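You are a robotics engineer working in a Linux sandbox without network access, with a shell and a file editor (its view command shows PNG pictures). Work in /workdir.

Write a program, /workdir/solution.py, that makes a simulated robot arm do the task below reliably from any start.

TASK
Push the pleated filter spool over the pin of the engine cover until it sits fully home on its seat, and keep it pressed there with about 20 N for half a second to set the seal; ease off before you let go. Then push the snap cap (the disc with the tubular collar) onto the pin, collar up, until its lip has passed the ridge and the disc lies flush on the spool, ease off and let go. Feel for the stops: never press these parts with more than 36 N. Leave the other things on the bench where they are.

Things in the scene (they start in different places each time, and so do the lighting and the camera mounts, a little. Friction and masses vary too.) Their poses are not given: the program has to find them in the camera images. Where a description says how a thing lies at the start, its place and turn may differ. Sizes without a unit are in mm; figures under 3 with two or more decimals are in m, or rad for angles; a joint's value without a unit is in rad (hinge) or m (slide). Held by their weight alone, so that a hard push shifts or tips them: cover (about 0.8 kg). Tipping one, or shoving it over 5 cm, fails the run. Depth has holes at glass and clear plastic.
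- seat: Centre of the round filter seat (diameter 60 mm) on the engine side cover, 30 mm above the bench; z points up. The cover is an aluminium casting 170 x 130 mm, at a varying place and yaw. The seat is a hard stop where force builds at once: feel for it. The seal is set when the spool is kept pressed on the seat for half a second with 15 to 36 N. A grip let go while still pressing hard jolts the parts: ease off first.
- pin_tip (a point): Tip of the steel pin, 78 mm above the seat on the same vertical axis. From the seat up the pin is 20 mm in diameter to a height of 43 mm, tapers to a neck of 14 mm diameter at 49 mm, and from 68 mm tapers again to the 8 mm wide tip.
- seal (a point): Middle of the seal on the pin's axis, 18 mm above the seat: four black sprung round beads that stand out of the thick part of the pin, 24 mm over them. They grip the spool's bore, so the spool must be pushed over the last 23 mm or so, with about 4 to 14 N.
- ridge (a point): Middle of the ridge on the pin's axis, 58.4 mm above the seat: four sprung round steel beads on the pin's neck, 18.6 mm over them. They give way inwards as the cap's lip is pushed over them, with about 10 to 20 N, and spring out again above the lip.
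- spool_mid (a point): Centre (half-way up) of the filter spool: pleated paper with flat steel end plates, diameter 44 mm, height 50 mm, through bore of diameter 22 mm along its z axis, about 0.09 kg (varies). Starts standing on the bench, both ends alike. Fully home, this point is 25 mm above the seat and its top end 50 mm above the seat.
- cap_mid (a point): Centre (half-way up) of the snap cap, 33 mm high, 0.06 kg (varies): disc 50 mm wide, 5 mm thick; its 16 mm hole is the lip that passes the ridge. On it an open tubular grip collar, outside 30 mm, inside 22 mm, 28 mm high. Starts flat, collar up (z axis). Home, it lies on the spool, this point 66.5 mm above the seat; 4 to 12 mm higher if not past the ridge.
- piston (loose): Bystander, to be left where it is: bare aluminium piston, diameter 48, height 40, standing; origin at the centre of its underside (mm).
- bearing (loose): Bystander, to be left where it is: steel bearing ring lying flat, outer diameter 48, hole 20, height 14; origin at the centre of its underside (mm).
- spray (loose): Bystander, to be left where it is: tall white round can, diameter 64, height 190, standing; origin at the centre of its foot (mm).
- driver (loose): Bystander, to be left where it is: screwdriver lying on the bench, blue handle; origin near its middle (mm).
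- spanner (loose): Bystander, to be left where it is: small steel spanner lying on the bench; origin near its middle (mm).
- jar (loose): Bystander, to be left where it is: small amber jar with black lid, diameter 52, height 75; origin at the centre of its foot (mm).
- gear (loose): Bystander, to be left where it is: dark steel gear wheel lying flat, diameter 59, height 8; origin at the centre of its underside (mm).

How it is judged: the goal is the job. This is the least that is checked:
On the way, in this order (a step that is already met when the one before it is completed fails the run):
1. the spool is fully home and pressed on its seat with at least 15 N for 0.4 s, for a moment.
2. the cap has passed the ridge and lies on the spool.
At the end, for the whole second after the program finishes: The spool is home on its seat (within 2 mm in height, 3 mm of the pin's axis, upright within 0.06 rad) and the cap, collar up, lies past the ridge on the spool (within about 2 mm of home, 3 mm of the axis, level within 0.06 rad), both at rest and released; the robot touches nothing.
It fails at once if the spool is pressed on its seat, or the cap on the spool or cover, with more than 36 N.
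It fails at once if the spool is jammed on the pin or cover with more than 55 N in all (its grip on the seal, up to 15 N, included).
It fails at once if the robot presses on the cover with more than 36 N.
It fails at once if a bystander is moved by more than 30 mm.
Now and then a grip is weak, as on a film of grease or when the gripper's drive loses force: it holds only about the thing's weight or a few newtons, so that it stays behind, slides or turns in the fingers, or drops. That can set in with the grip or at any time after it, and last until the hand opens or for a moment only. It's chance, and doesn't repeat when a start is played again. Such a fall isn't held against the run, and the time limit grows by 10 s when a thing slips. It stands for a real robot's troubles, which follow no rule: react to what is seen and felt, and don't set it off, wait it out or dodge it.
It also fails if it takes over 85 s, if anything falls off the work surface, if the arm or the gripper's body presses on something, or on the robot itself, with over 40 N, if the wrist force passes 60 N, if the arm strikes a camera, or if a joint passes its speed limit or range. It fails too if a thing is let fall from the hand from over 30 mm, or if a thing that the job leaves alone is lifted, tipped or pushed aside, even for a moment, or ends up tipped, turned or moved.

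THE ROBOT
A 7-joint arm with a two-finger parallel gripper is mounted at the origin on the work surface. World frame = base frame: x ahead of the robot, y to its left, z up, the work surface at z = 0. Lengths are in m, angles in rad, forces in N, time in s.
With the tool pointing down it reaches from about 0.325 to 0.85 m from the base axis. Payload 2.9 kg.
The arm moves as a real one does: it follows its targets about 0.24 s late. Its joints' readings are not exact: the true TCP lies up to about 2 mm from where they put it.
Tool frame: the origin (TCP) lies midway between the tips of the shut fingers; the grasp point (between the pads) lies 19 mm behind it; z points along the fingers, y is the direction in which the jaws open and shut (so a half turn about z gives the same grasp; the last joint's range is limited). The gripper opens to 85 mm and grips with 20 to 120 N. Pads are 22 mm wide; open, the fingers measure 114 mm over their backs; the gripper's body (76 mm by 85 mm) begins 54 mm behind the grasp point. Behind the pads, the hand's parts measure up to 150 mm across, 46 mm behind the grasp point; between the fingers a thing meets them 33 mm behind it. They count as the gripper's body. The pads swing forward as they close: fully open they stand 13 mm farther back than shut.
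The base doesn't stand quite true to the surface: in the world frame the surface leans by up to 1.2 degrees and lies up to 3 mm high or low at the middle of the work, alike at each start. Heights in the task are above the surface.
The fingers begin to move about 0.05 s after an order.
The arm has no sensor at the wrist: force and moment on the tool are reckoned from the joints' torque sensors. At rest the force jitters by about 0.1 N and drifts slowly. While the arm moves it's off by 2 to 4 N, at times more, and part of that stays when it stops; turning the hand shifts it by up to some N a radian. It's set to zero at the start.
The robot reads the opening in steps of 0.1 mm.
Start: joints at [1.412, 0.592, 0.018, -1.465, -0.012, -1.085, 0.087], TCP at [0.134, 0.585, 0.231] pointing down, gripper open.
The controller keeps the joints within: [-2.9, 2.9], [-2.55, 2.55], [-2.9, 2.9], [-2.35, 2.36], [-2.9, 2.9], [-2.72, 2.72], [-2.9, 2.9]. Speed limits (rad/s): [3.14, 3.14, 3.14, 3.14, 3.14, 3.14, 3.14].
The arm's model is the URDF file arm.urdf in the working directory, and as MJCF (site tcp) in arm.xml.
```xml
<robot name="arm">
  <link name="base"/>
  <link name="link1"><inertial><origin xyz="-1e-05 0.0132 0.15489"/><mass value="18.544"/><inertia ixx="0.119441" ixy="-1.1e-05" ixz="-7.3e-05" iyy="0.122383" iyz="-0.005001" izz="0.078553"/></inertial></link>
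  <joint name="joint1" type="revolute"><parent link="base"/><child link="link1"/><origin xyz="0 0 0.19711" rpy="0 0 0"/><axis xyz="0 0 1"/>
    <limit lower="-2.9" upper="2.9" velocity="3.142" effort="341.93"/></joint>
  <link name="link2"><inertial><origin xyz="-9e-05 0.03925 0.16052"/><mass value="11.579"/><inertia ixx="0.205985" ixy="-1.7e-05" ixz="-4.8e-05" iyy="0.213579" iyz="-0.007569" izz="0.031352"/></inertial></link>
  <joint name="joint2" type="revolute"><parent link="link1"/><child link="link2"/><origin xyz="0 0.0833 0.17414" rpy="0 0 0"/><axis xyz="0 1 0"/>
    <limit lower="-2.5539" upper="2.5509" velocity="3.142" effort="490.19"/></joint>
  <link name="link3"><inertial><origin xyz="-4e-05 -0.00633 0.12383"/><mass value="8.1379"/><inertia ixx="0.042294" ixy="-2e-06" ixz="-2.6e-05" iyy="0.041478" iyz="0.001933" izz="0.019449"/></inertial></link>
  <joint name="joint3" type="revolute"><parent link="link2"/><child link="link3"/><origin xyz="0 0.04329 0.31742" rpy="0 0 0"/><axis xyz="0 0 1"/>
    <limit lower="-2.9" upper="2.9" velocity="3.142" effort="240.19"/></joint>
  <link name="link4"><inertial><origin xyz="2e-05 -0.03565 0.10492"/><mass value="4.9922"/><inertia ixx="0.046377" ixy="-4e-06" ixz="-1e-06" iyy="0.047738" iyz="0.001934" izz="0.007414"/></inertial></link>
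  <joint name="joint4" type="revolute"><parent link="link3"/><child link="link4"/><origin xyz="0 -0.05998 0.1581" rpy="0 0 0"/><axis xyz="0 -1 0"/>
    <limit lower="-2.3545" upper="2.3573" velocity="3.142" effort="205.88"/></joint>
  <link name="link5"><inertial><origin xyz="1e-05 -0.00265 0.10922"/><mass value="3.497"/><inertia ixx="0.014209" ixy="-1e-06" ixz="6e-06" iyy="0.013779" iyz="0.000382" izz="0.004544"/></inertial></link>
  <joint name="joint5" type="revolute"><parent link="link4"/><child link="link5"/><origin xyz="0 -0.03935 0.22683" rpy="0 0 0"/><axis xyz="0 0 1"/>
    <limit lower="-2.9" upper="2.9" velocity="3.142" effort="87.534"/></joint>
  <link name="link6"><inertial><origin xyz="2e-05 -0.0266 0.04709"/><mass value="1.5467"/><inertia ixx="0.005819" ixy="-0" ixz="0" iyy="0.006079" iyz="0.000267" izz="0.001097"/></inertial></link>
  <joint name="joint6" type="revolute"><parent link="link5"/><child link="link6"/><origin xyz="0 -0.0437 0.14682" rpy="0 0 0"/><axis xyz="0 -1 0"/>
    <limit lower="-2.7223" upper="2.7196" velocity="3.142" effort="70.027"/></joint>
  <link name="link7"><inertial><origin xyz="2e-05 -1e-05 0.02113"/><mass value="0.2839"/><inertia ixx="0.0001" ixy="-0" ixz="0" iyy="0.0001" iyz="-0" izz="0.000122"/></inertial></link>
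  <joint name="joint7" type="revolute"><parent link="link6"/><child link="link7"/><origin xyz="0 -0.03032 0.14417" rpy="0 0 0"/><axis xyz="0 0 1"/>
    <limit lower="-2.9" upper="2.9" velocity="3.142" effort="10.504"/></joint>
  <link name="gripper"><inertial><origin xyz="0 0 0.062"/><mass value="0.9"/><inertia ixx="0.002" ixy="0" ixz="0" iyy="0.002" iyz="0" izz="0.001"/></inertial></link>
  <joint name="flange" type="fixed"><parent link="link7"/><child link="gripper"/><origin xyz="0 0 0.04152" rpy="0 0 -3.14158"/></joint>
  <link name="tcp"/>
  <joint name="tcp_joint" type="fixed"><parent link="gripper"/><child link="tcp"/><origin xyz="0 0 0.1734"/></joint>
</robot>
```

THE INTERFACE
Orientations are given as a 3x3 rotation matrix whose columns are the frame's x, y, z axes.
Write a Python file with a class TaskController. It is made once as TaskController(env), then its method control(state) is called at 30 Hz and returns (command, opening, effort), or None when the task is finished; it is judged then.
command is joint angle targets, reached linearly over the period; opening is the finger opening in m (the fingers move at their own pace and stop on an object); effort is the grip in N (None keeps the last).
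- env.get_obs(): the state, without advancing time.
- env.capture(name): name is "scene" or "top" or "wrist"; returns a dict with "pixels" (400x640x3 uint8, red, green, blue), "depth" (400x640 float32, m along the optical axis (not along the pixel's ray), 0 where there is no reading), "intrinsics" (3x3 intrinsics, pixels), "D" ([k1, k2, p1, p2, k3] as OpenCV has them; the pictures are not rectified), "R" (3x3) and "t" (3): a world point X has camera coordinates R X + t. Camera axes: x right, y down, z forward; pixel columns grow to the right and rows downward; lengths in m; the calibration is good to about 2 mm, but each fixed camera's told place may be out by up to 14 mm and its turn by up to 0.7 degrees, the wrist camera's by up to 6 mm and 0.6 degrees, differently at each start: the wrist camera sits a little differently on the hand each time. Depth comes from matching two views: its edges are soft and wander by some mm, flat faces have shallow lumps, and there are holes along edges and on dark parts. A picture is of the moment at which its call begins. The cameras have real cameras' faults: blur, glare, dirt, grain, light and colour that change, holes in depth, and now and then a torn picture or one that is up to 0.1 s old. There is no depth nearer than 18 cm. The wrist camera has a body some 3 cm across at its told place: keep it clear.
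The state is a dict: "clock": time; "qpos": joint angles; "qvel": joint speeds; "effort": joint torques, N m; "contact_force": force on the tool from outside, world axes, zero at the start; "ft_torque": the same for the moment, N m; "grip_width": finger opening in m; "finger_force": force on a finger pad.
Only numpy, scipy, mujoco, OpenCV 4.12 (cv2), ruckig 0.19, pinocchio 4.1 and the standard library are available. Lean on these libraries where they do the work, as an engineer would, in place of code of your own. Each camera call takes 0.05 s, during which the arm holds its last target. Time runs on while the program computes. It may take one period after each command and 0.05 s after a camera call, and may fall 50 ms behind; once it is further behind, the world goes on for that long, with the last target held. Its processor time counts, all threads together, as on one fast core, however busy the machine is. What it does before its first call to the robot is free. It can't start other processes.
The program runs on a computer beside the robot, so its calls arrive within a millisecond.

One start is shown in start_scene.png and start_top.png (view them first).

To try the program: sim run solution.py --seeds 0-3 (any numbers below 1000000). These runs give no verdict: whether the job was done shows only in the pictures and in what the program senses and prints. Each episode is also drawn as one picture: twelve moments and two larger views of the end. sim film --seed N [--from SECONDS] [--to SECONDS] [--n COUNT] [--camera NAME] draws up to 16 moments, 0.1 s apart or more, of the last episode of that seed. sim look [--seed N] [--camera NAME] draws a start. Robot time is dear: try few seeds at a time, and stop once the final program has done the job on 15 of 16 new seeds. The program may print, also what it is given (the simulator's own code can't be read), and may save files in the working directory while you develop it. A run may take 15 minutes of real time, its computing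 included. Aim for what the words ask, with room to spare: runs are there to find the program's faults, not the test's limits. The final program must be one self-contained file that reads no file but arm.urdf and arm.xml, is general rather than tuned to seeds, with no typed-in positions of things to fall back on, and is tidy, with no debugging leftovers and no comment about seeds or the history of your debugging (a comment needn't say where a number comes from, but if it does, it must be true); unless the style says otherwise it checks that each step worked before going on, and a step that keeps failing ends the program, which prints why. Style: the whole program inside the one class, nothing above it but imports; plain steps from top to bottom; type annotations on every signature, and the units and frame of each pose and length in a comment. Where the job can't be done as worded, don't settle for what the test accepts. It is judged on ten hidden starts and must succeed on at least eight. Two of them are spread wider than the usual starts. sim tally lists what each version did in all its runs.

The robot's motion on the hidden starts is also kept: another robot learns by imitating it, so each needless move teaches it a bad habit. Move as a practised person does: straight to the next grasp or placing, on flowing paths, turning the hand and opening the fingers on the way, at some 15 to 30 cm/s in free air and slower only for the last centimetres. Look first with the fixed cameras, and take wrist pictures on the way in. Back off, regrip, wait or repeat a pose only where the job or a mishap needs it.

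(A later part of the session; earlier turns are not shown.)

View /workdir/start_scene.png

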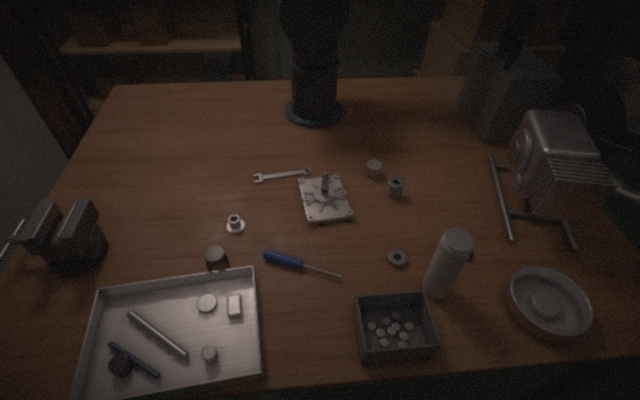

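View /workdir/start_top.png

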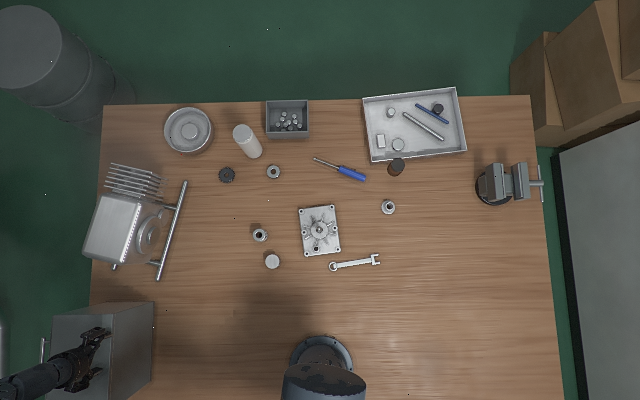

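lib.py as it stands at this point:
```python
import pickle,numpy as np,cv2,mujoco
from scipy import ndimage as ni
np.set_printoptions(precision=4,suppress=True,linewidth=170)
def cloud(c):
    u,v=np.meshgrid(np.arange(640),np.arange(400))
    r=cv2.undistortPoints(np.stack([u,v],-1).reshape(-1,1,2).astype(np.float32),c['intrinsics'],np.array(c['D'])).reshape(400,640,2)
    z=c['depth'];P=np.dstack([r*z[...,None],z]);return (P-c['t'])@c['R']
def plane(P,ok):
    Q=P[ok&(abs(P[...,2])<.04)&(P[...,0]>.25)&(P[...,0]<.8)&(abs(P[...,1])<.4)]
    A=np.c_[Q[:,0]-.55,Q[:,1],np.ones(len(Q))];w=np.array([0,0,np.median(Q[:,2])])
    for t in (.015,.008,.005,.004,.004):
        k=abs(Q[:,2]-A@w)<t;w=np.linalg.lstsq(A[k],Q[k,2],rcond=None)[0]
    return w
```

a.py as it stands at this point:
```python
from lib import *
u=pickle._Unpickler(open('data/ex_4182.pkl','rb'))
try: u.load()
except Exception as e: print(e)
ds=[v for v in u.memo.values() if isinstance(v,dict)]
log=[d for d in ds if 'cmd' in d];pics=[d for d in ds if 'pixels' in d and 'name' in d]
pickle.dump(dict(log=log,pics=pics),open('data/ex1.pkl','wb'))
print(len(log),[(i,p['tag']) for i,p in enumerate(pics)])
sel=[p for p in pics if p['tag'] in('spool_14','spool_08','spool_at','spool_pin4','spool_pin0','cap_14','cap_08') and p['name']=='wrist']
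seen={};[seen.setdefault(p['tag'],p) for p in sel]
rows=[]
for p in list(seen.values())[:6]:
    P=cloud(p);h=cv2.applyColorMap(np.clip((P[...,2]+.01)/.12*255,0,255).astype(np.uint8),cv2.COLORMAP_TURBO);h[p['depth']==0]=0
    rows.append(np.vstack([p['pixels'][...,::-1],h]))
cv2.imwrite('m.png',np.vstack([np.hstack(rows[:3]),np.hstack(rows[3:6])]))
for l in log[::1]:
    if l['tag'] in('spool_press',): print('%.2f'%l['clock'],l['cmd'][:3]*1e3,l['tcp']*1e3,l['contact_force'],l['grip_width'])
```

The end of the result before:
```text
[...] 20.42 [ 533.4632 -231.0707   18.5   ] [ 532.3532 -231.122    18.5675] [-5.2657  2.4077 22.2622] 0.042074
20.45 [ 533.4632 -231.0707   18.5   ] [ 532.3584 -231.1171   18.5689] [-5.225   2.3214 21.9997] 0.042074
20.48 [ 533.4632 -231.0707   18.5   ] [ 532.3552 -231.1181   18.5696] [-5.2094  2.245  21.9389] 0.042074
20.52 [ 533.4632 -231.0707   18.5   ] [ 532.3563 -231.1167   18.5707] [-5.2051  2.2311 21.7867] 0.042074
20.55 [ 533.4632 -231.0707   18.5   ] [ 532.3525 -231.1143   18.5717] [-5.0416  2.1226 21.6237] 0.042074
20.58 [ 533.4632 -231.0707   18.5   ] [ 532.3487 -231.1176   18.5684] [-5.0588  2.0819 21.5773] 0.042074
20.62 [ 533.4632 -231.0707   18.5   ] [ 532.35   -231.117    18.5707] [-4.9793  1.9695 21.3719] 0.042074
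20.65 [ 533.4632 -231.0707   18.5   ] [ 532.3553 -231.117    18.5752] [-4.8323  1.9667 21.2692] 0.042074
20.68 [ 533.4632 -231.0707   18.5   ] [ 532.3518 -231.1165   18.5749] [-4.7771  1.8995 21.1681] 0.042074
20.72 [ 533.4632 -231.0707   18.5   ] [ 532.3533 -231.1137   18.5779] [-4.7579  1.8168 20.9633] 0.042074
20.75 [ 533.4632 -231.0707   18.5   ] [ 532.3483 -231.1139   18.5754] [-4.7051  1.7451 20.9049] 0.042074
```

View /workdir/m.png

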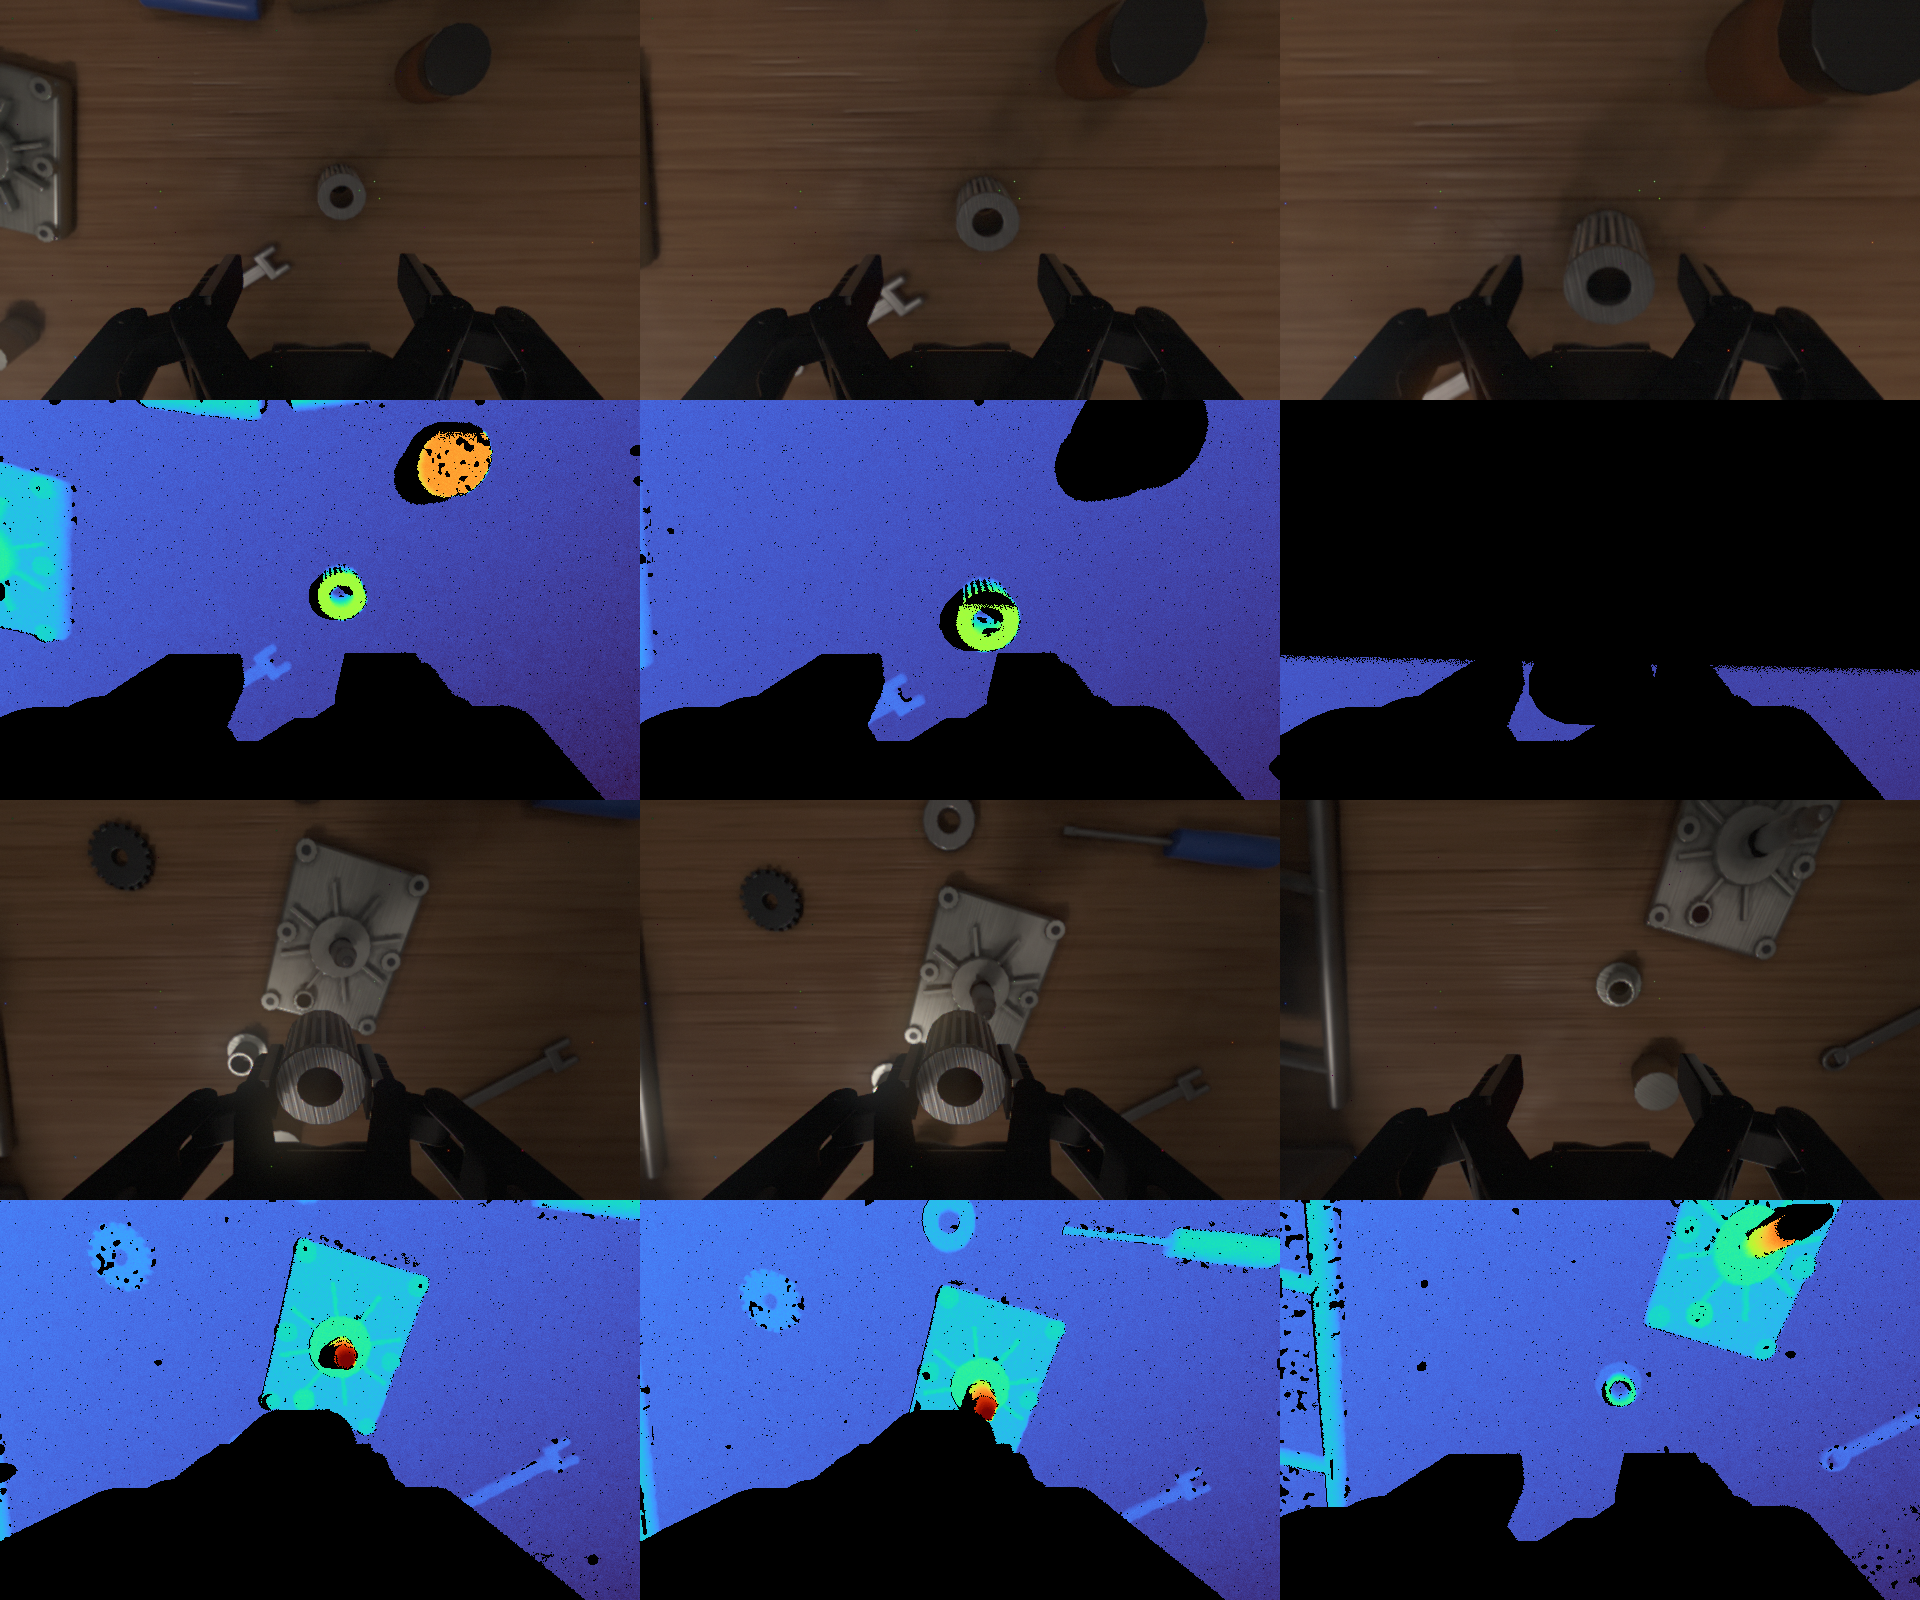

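```bash
cd /workdir; cat >> lib.py <<'E'
def plot(t,series,fn='m.png',W=1800,Hh=230):
    out=[]
    for name,Y in series:
        Y=np.array(Y,float).reshape(len(t),-1);im=np.full((Hh,W,3),255,np.uint8);lo,hi=np.nanmin(Y),np.nanmax(Y)+1e-9
        X=lambda x:((x-t[0])/(t[-1]-t[0])*(W-60)+55);Yp=lambda y:Hh-15-(y-lo)/(hi-lo)*(Hh-30)
        st=10**np.floor(np.log10((hi-lo)/2));st*=2 if (hi-lo)/st>10 else 1
        for g in np.arange(np.ceil(lo/st)*st,hi,st):
            cv2.line(im,(55,int(Yp(g))),(W,int(Yp(g))),(220,)*3);cv2.putText(im,'%g'%round(g,5),(0,int(Yp(g))+4),0,.4,(0,0,0))
        for g in np.arange(np.ceil(t[0]),t[-1]):
            cv2.line(im,(int(X(g)),0),(int(X(g)),Hh),(220,)*3);cv2.putText(im,'%d'%g,(int(X(g)),Hh-2),0,.4,(0,0,0))
        for k in range(Y.shape[1]): cv2.polylines(im,[np.c_[X(t),Yp(Y[:,k])].astype(np.int32)],False,[(0,0,255),(0,160,0),(255,0,0),(0,0,0)][k%4],1,cv2.LINE_AA)
        cv2.putText(im,name,(70,14),0,.5,(0,0,0));out.append(im)
    cv2.imwrite(fn,np.vstack(out))
E
cat > a.py <<'E'
from lib import *
d=pickle.load(open('data/ex1.pkl','rb'));L=d['log'];g=lambda k:np.array([l[k] for l in L]);t=g('clock')
cmd=g('cmd')[:,:3];tcp=g('tcp')
dl=np.array([np.interp(t-.2,t,cmd[:,k]) for k in range(3)]).T
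plot(t,[('tcp',tcp),('speed',np.linalg.norm(np.gradient(tcp,t,axis=0),axis=1)),('err mm',np.clip((tcp-dl)*1e3,-5,5)),('F',np.clip(g('contact_force'),-10,25)),('M',g('ft_torque')),('grip',np.c_[g('grip_width')*1e3,g('finger_force')])])
E
python a.py
```

View /workdir/m.png

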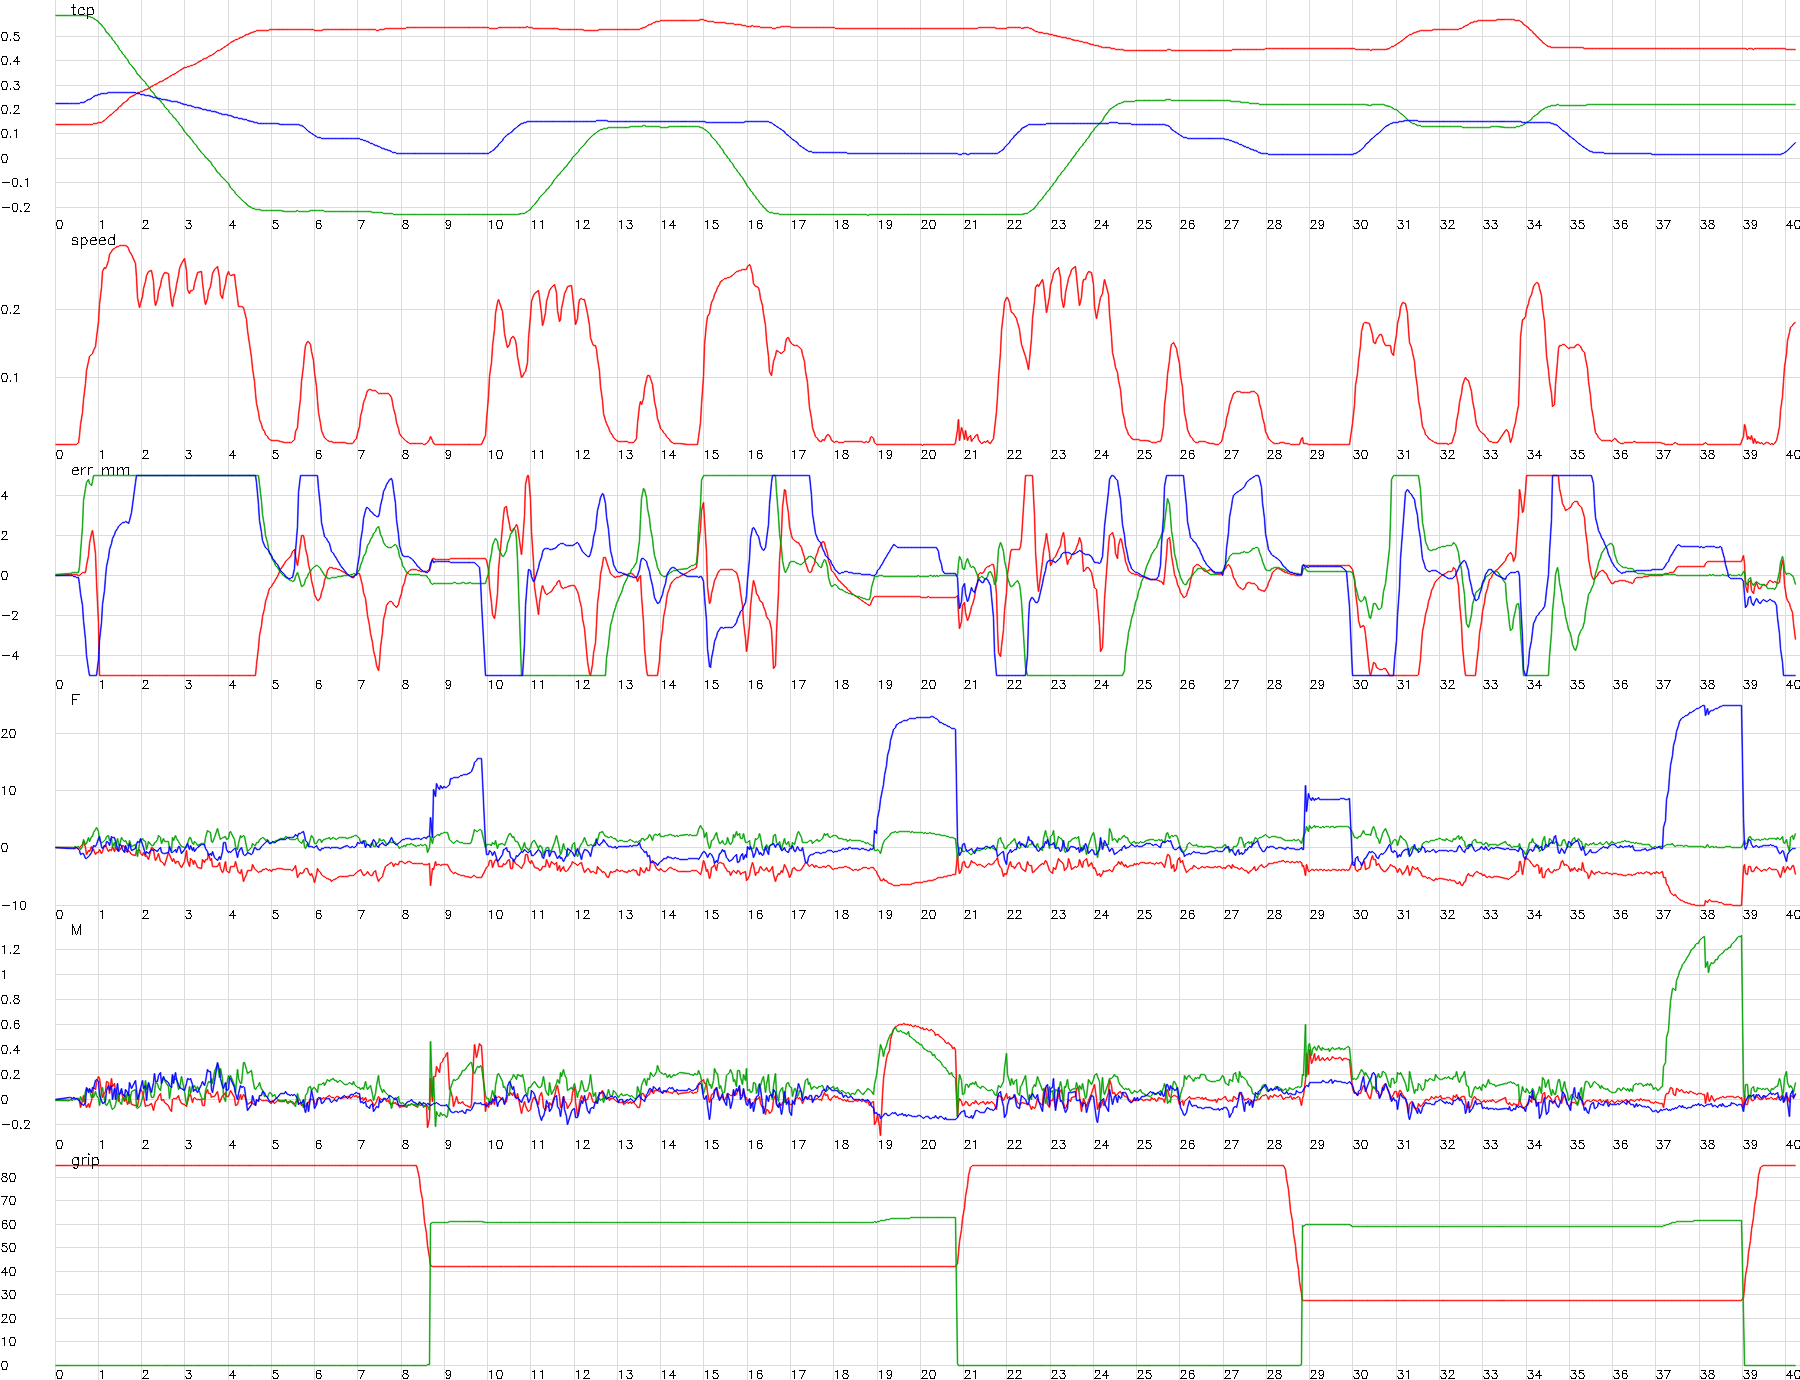

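```bash
cd /workdir; cat > a.py <<'E'
from lib import *
import time
from scipy.optimize import least_squares, minimize
from scipy.spatial.transform import Rotation
d=pickle.load(open('data/ex1.pkl','rb'));pics=d['pics']
m=mujoco.MjModel.from_xml_path('arm.xml');dd=mujoco.MjData(m)
def fk(q):
    dd.qpos[:]=q;mujoco.mj_kinematics(m,dd);return dd.site_xpos[0].copy(),dd.site_xmat[0].reshape(3,3).copy()
s=np.radians([.93,.95]);lean=Rotation.from_rotvec([s[1],-s[0],0]).as_matrix();origin=np.array([0,0,-s[0]*.53])
prof=dict(spool=[(11,0),(11,50),(22,50),(22,0)],cap=[(11,5),(11,33),(15,33),(15,5),(25,5)],pin=[(0,108),(4,108),(7,98),(7,79),(10,73),(10,30),(30,30),(30,22)])
def dist(P,c,pr):
    Q=np.stack([np.hypot(P[...,0]-c[...,0],P[...,1]-c[...,1]),P[...,2]-c[...,2]],-1)[...,None,:]
    a=pr[:-1];e=pr[1:]-a;t=np.clip(((Q-a)*e).sum(-1)/(e*e).sum(-1),0,1)
    return np.linalg.norm(Q-a-t[...,None]*e,axis=-1).min(-1)
def fit(c,kind,g,lo):
    B=((cloud(c)-origin)@lean)[c['depth']>0];r=np.linalg.norm(B[:,:2]-g,axis=1)
    b=np.median(B[(r<.15)&(abs(B[:,2])<.012),2]);P=B[(r<.032)&(B[:,2]>b+lo)]
    if len(P)<30: return None
    pr=np.array(prof[kind])/1e3
    f=least_squares(lambda x:dist(P,x,pr),np.r_[g,b],loss='cauchy',f_scale=.001,x_scale=.001)
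    return f.x*1e3,round(b*1e3,1),len(P),(f.fun<.002).mean().round(2)
def ring(c,g,radii,Rm,dz=0):
    im=cv2.GaussianBlur(np.sqrt(c['pixels'].astype(np.float32).mean(2)),(0,0),.8)
    a=np.linspace(0,2*np.pi,48,endpoint=False);U=np.c_[np.cos(a),np.sin(a),0*a]@Rm.T
    def sc(x):
        X=x+np.array([[r-.0007,r+.0007] for r in radii])[...,None,None]*U
        C=(X@c['R'].T+c['t'])@c['intrinsics'].T;v=ni.map_coordinates(im,[C[...,1]/C[...,2],C[...,0]/C[...,2]],order=1)
        return -np.sqrt(abs(v[:,0]-v[:,1])+.05).mean()
    G=np.mgrid[-8:9,-8:9,-dz:dz+1:2].reshape(3,-1).T/1e3@Rm.T+g;x=min(G,key=sc)
    f=minimize(lambda y:sc(x+Rm@(y*[1,1,dz>0])/1e3),np.zeros(3),method='Nelder-Mead',options=dict(initial_simplex=np.r_[np.zeros((1,3)),np.eye(3)*.6],xatol=.03))
    return x+Rm@(f.x*[1,1,dz>0])/1e3,f.fun
for i,c in enumerate(pics):
    if c['name']!='wrist':continue
    p,R=fk(c['s']['qpos']);pb=(p-origin)@lean*1e3;v=np.linalg.norm(fk(c['s']['qpos']+c['s']['qvel']*.01)[0]-p)*100
    cam=R.T@(-c['R'].T@c['t']-p)
    print(i,c['tag'],pb.round(),'v %.2f'%v,cam*1e3)
    for k,g,lo,h,rad in(('spool',[.533,-.231],.03,.05,(.011,.022)),('cap',[.448,.22],.02,.033,(.011,.015)),('pin',[.572,.113],.027,.03,(.03,))):
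        if k=='spool' and 12<i<25: continue
        o=fit(c,k,np.array(g),lo)
        if o:
            x,f=ring(c,lean@(o[0]/1e3+[0,0,h])+origin,rad,lean);print('    ',k,*o,'ring',(x-origin)@lean*1e3,round(f,2), fit(c,k,np.array(g),.045) if k=='pin' else '')
    if 12<=i<=22 or i>=35:
        x,f=ring(c,p+R@[0,0,-.032 if i<30 else -.017],(.011,.022) if i<30 else (.011,.015),R,8);print('     held',R.T@(x-p)*1e3,f)
ims=[cv2.resize((255*(pics[i]['pixels'][130:350,200:440,::-1]/255)**.6).astype(np.uint8),None,fx=2.5,fy=2.5) for i in (13,21,22,33,35,36)]
cv2.imwrite('m.png',np.vstack([np.hstack(ims[:3]),np.hstack(ims[3:])]))
E
python a.py
```

View /workdir/m.png

```text
0 spool_go [253. 379. 270.] v 0.28 [  77.6304   -3.9887 -143.185 ]
     spool [ 536.6398 -232.3259    4.6117] 4.6 113 0.9 ring [ 534.417  -213.7626   54.6117] -0.34 
     cap [446.0293 217.6063  -0.0264] 0.6 311 0.94 ring [445.6922 217.1267  32.9736] -0.75 
     pin [572.0506 110.4563   1.302 ] 1.2 1425 0.95 ring [569.9496 112.682   31.302 ] -0.53 (array([572.0756, 110.6964,   0.086 ]), np.float64(1.2), 367, np.float64(0.94))
1 spool_go [287. 295. 256.] v 0.26 [  77.6308   -3.9937 -143.1854]
     cap [445.5773 217.2488  -0.2121] 0.3 334 0.98 ring [445.1739 216.758   32.7879] -0.82 
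     pin [571.5892 110.7909   0.9731] 0.8 2201 0.93 ring [570.1639 111.1294  30.9731] -0.54 (array([571.486 , 111.1142,  -0.0372]), np.float64(0.8), 823, np.float64(0.91))
2 spool_go [323. 213. 239.] v 0.25 [  77.6322   -3.9962 -143.1854]
     spool [ 533.4362 -234.7519    3.7734] 3.8 33 0.97 ring [ 525.4362 -242.7519   53.7734] -0.22 
     cap [445.0536 217.8309  -0.4199] 0.2 294 0.99 ring [444.9216 215.9402  32.5801] -0.84 
     pin [571.2661 110.986    0.5931] 1.1 2722 0.95 ring [569.7898 109.6235  30.5931] -0.61 (array([571.3686, 111.2032,   0.2033]), np.float64(1.1), 1049, np.float64(0.94))
3 spool_go [362. 131. 226.] v 0.27 [  77.6305   -3.9975 -143.1866]
     spool [ 533.7691 -232.947     3.7392] 3.5 784 0.93 ring [ 534.1404 -230.7236   53.7392] -0.49 
     cap [444.0623 218.4343   0.0339] 0.3 268 1.0 ring [444.4504 216.7375  33.0339] -0.82 
     pin [570.402  111.4879   0.4106] 1.1 2785 0.97 ring [570.6189 108.9797  30.4106] -0.87 (array([570.4226, 111.6326,  -0.0894]), np.float64(1.1), 967, np.float64(0.97))
4 spool_go [392.  45. 207.] v 0.25 [  77.6297   -3.9919 -143.1857]
     spool [ 533.7493 -232.0977    3.2445] 3.3 1626 0.92 ring [ 533.3477 -238.8724   53.2445] -0.68 
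     cap [443.6352 218.2327   0.2858] 0.4 481 1.0 ring [443.9057 216.4833  33.2858] -1.0 
     pin [569.679  111.8979   0.415 ] 1.2 1264 0.98 ring [571.5555 109.7998  30.415 ] -0.55 None
5 spool_go [430. -37. 190.] v 0.26 [  77.6285   -3.998  -143.1823]
     spool [ 532.9755 -231.6738    3.2925] 3.3 1708 0.95 ring [ 532.8466 -231.2121   53.2925] -0.84 
     cap [443.6883 218.1131   0.3098] 0.5 679 0.99 ring [443.7153 216.5994  33.3098] -1.03 
     pin [569.7242 111.4932   0.6772] 1.2 1792 0.99 ring [569.8021 108.4913  30.6772] -0.54 (array([569.7671, 110.9926,   1.2114]), np.float64(1.2), 168, np.float64(0.99))
6 spool_go [ 472. -119.  173.] v 0.25 [  77.6328   -3.9945 -143.1869]
     spool [ 532.4308 -231.8009    3.3625] 3.4 1519 0.97 ring [ 532.6861 -231.0661   53.3625] -0.96 
     cap [443.4561 218.6154   0.4447] 1.1 636 0.97 ring [443.5607 211.73    33.4447] -0.79 
     pin [569.2794 111.5415   0.6835] 1.3 4581 0.97 ring [570.2134 108.4385  30.6835] -0.69 (array([569.3739, 111.4838,   0.094 ]), np.float64(1.3), 2009, np.float64(0.95))
7 spool_go [ 508. -192.  155.] v 0.17 [  77.6316   -3.9929 -143.1882]
     spool [ 532.2822 -230.9561    3.5285] 3.5 1361 0.99 ring [ 532.5567 -231.1076   53.5285] -1.0 
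     pin [569.0384 111.3325   1.0111] 1.6 2166 0.99 ring [570.0173 108.9818  31.0111] -0.56 (array([568.6848, 109.6074,   1.6282]), np.float64(1.6), 31, np.float64(1.0))
8 spool_14 [ 526. -216.  140.] v 0.01 [  77.6336   -3.9959 -143.1886]
     spool [ 532.5236 -231.2198    3.5444] 3.5 1539 0.99 ring [ 532.6376 -231.0383   53.5444] -1.05 
     pin [570.7461 111.9418   1.3379] 1.7 253 1.0 ring [560.7632 121.1584  31.3379] -0.45 None
9 spool_14 [ 526. -216.  140.] v 0.01 [  77.6316   -3.9918 -143.1858]
     spool [ 532.3518 -231.3911    3.5638] 3.5 1502 0.99 ring [ 532.6209 -231.1052   53.5638] -1.06 
     pin [570.7898 111.8371   1.3604] 1.7 232 1.0 ring [564.6049 119.2037  31.3604] -0.45 None
10 spool_08 [ 526. -216.   80.] v 0.00 [  77.6308   -3.9941 -143.1873]
     spool [ 532.8578 -231.1016    3.3886] 3.3 2008 0.98 ring [ 532.9938 -231.1691   53.3886] -1.08 
11 spool_08 [ 526. -216.   80.] v 0.00 [  77.6311   -3.9901 -143.1892]
     spool [ 532.8762 -231.2919    3.3741] 3.3 2032 0.99 ring [ 532.9975 -231.1429   53.3741] -1.08 
12 spool_at [ 534. -231.   19.] v 0.00 [  77.6322   -3.9935 -143.1838]
     held [ -2.8098   0.3945 -31.1254] -1.1257778406143188
13 spool_held [ 534. -231.   19.] v 0.00 [  77.6325   -3.9975 -143.185 ]
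     held [ -2.7305  -3.8251 -31.6307] -1.172376036643982
14 spool_held [ 534. -232.   19.] v 0.00 [  77.6292   -3.9894 -143.1863]
     held [ -2.7805  -3.848  -31.5433] -1.1899267435073853
15 spool_held [ 534. -230.   57.] v 0.22 [  77.6294   -3.9934 -143.1829]
     held [ -2.7242  -3.7975 -31.6472] -1.2134209871292114
16 spool_carry [ 535. -228.  132.] v 0.13 [  77.6292   -3.9882 -143.1854]
     held [ -2.6264  -3.7505 -31.7804] -1.2759908437728882
17 spool_carry [ 531. -187.  150.] v 0.22 [  77.6318   -3.9926 -143.1884]
     pin [569.2341 111.0955   1.0737] 1.6 2276 0.97 ring [569.632  110.5348  31.0737] -0.59 (array([569.662 , 109.0051,   1.6231]), np.float64(1.6), 108, np.float64(0.94))
     held [ -2.5948  -3.7684 -31.8308] -1.2707576751708984
18 spool_carry [ 530. -107.  151.] v 0.23 [  77.6318   -3.9888 -143.1872]
     cap [444.0936 218.0829   0.6674] 1.1 746 0.96 ring [443.7523 216.9871  33.6674] -0.99 
     pin [570.4586 111.7635   0.9523] 1.2 4197 0.97 ring [570.1967 111.1044  30.9523] -0.69 (array([570.5187, 111.7383,   0.4236]), np.float64(1.2), 1796, np.float64(0.96))
     held [ -2.6066  -3.7953 -31.8182] -1.3843698501586914
19 spool_carry [528. -24. 151.] v 0.24 [  77.634    -3.9946 -143.1881]
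     cap [444.9288 218.362    0.5376] 0.4 652 0.99 ring [444.6473 217.2234  33.5376] -1.17 
     pin [571.1648 111.8175   0.9261] 1.0 3517 0.98 ring [570.8286 112.0848  30.9261] -0.71 (array([571.2505, 111.7673,   0.6182]), np.float64(1.0), 1299, np.float64(0.97))
     held [ -2.5799  -3.8025 -31.853 ] -1.4308338165283203
20 spool_carry [525.  57. 151.] v 0.22 [  77.6306   -3.9907 -143.1826]
     cap [445.9932 218.5254   0.7077] 0.3 575 0.99 ring [445.642  217.6734  33.7077] -1.34 
     pin [571.933  112.0973   1.0016] 0.9 2752 0.98 ring [571.6706 112.4421  31.0016] -0.72 (array([572.0251, 112.1065,   0.684 ]), np.float64(0.9), 731, np.float64(0.97))
     held [ -2.5214  -3.8006 -31.9752] -1.4188460111618042
21 spool_pin4 [526. 127. 150.] v 0.01 [  77.6308   -3.9927 -143.1852]
     pin [573.0215 112.4594   0.9454] 1.0 2430 0.98 ring [572.4666 112.4111  30.9454] -0.71 (array([573.001 , 112.5446,   0.8205]), np.float64(1.0), 488, np.float64(0.98))
     held [ -2.4324  -3.7972 -32.1359] -1.5078363418579102
22 spool_pin0 [566. 128. 150.] v 0.00 [  77.63     -3.9914 -143.1836]
     pin [572.5907 111.8297   1.0202] 1.1 2309 0.98 ring [571.6534 111.2622  31.0202] -0.71 (array([572.6518, 111.8378,   0.687 ]), np.float64(1.1), 684, np.float64(0.96))
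     held [ -2.3637  -3.7818 -32.2085] -1.5796031951904297
25 cap_go [ 533. -230.  120.] v 0.15 [  77.6315   -3.9938 -143.1855]
     spool [ 531.0022 -226.8858    3.4468] 3.5 1781 0.99 ring [ 531.1212 -227.0423   53.4468] -1.06 
26 cap_go [ 516. -183.  139.] v 0.23 [  77.6319   -3.9946 -143.1838]
     spool [ 530.9335 -226.8317    3.4868] 3.5 1586 0.99 ring [ 531.4442 -226.5025   53.4868] -0.99 
     pin [569.8157 111.6689   1.0464] 1.7 1982 0.99 ring [569.8425 109.6728  31.0464] -0.54 None
27 cap_go [502. -96. 141.] v 0.26 [  77.6309   -3.9935 -143.1872]
     spool [ 531.9441 -227.3964    3.3039] 3.4 2056 0.96 ring [ 532.1986 -226.1942   53.3039] -0.92 
     cap [444.1422 218.2889   0.4674] 1.1 818 0.98 ring [443.859  217.572   33.4674] -0.98 
     pin [570.5397 111.7174   0.9029] 1.4 4421 0.97 ring [570.0073 111.859   30.9029] -0.69 (array([570.5991, 111.4902,  -0.3511]), np.float64(1.4), 1670, np.float64(0.96))
28 cap_go [487.  -5. 141.] v 0.26 [  77.6312   -3.9934 -143.1859]
     spool [ 533.1525 -227.3114    3.2518] 3.2 2545 0.93 ring [ 532.8749 -225.3459   53.2518] -0.78 
     cap [445.2217 218.8313   0.567 ] 0.4 680 0.99 ring [444.8748 217.8239  33.567 ] -1.17 
     pin [571.3596 112.0822   0.8119] 1.1 3540 0.98 ring [570.9078 112.7315  30.8119] -0.71 (array([571.4336, 111.8549,  -0.4318]), np.float64(1.1), 909, np.float64(0.99))
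29 cap_go [472.  86. 141.] v 0.26 [  77.6319   -3.9917 -143.1879]
     cap [445.9485 219.0511   0.3157] 0.4 570 1.0 ring [445.4075 218.6329  33.3157] -1.27 
     pin [571.8722 112.5669   0.7735] 1.0 2705 0.99 ring [571.7531 113.4282  30.7735] -0.75 (array([571.719 , 112.4891,  -0.3105]), np.float64(1.0), 210, np.float64(1.0))
30 cap_go [455. 171. 142.] v 0.25 [  77.6305   -3.9937 -143.1869]
     cap [446.9015 219.3661   0.4996] 0.4 471 0.99 ring [446.511  219.8662  33.4996] -1.26 
     pin [573.0988 112.6048   0.6955] 1.0 2984 0.99 ring [573.6644 113.7316  30.6955] -0.73 (array([573.2507, 112.8206,   0.7881]), np.float64(1.0), 445, np.float64(0.99))
31 cap_14 [442. 236. 140.] v 0.01 [  77.6301   -3.9954 -143.1852]
     cap [447.0894 219.9327   0.1967] 0.3 432 0.99 ring [447.0396 220.7074  33.1967] -1.14 
     pin [573.848  112.9301   0.614 ] 1.0 4080 0.98 ring [576.4064 113.4383  30.614 ] -0.7 (array([573.8111, 113.1568,   0.0528]), np.float64(1.0), 891, np.float64(0.98))
32 cap_14 [442. 236. 140.] v 0.01 [  77.6328   -3.9931 -143.1881]
     cap [447.2082 219.773    0.2148] 0.3 439 1.0 ring [447.0163 220.8449  33.2148] -1.14 
     pin [573.713  112.9262   0.6284] 1.0 4020 0.98 ring [576.4421 117.7187  30.6284] -0.68 (array([573.6672, 113.1557,  -0.0591]), np.float64(1.0), 855, np.float64(0.98))
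33 cap_08 [442. 236.  81.] v 0.00 [  77.6297   -3.992  -143.1856]
     cap [447.4588 219.7487   0.1287] 0.1 775 1.0 ring [447.4152 220.8648  33.1287] -1.19 
34 cap_08 [442. 236.  80.] v 0.00 [  77.6286   -3.9968 -143.1862]
     cap [447.4236 219.8397   0.1268] 0.1 778 0.99 ring [447.4996 220.852   33.1268] -1.2 
35 cap_at [449. 220.  17.] v 0.00 [  77.6331   -3.9933 -143.1884]
     held [ -3.206    0.1952 -12.3926] -1.4028149843215942
36 cap_held [449. 220.  16.] v 0.00 [  77.6304   -3.9857 -143.185 ]
     held [ -3.461   -3.7523 -11.2864] -1.26124107837677
numpy/_core/fromnumeric.py:3860: RuntimeWarning: Mean of empty slice.
  return _methods._mean(a, axis=axis, dtype=dtype,
numpy/_core/_methods.py:144: RuntimeWarning: invalid value encountered in scalar divide
  ret = ret.dtype.type(ret / rcount)
```

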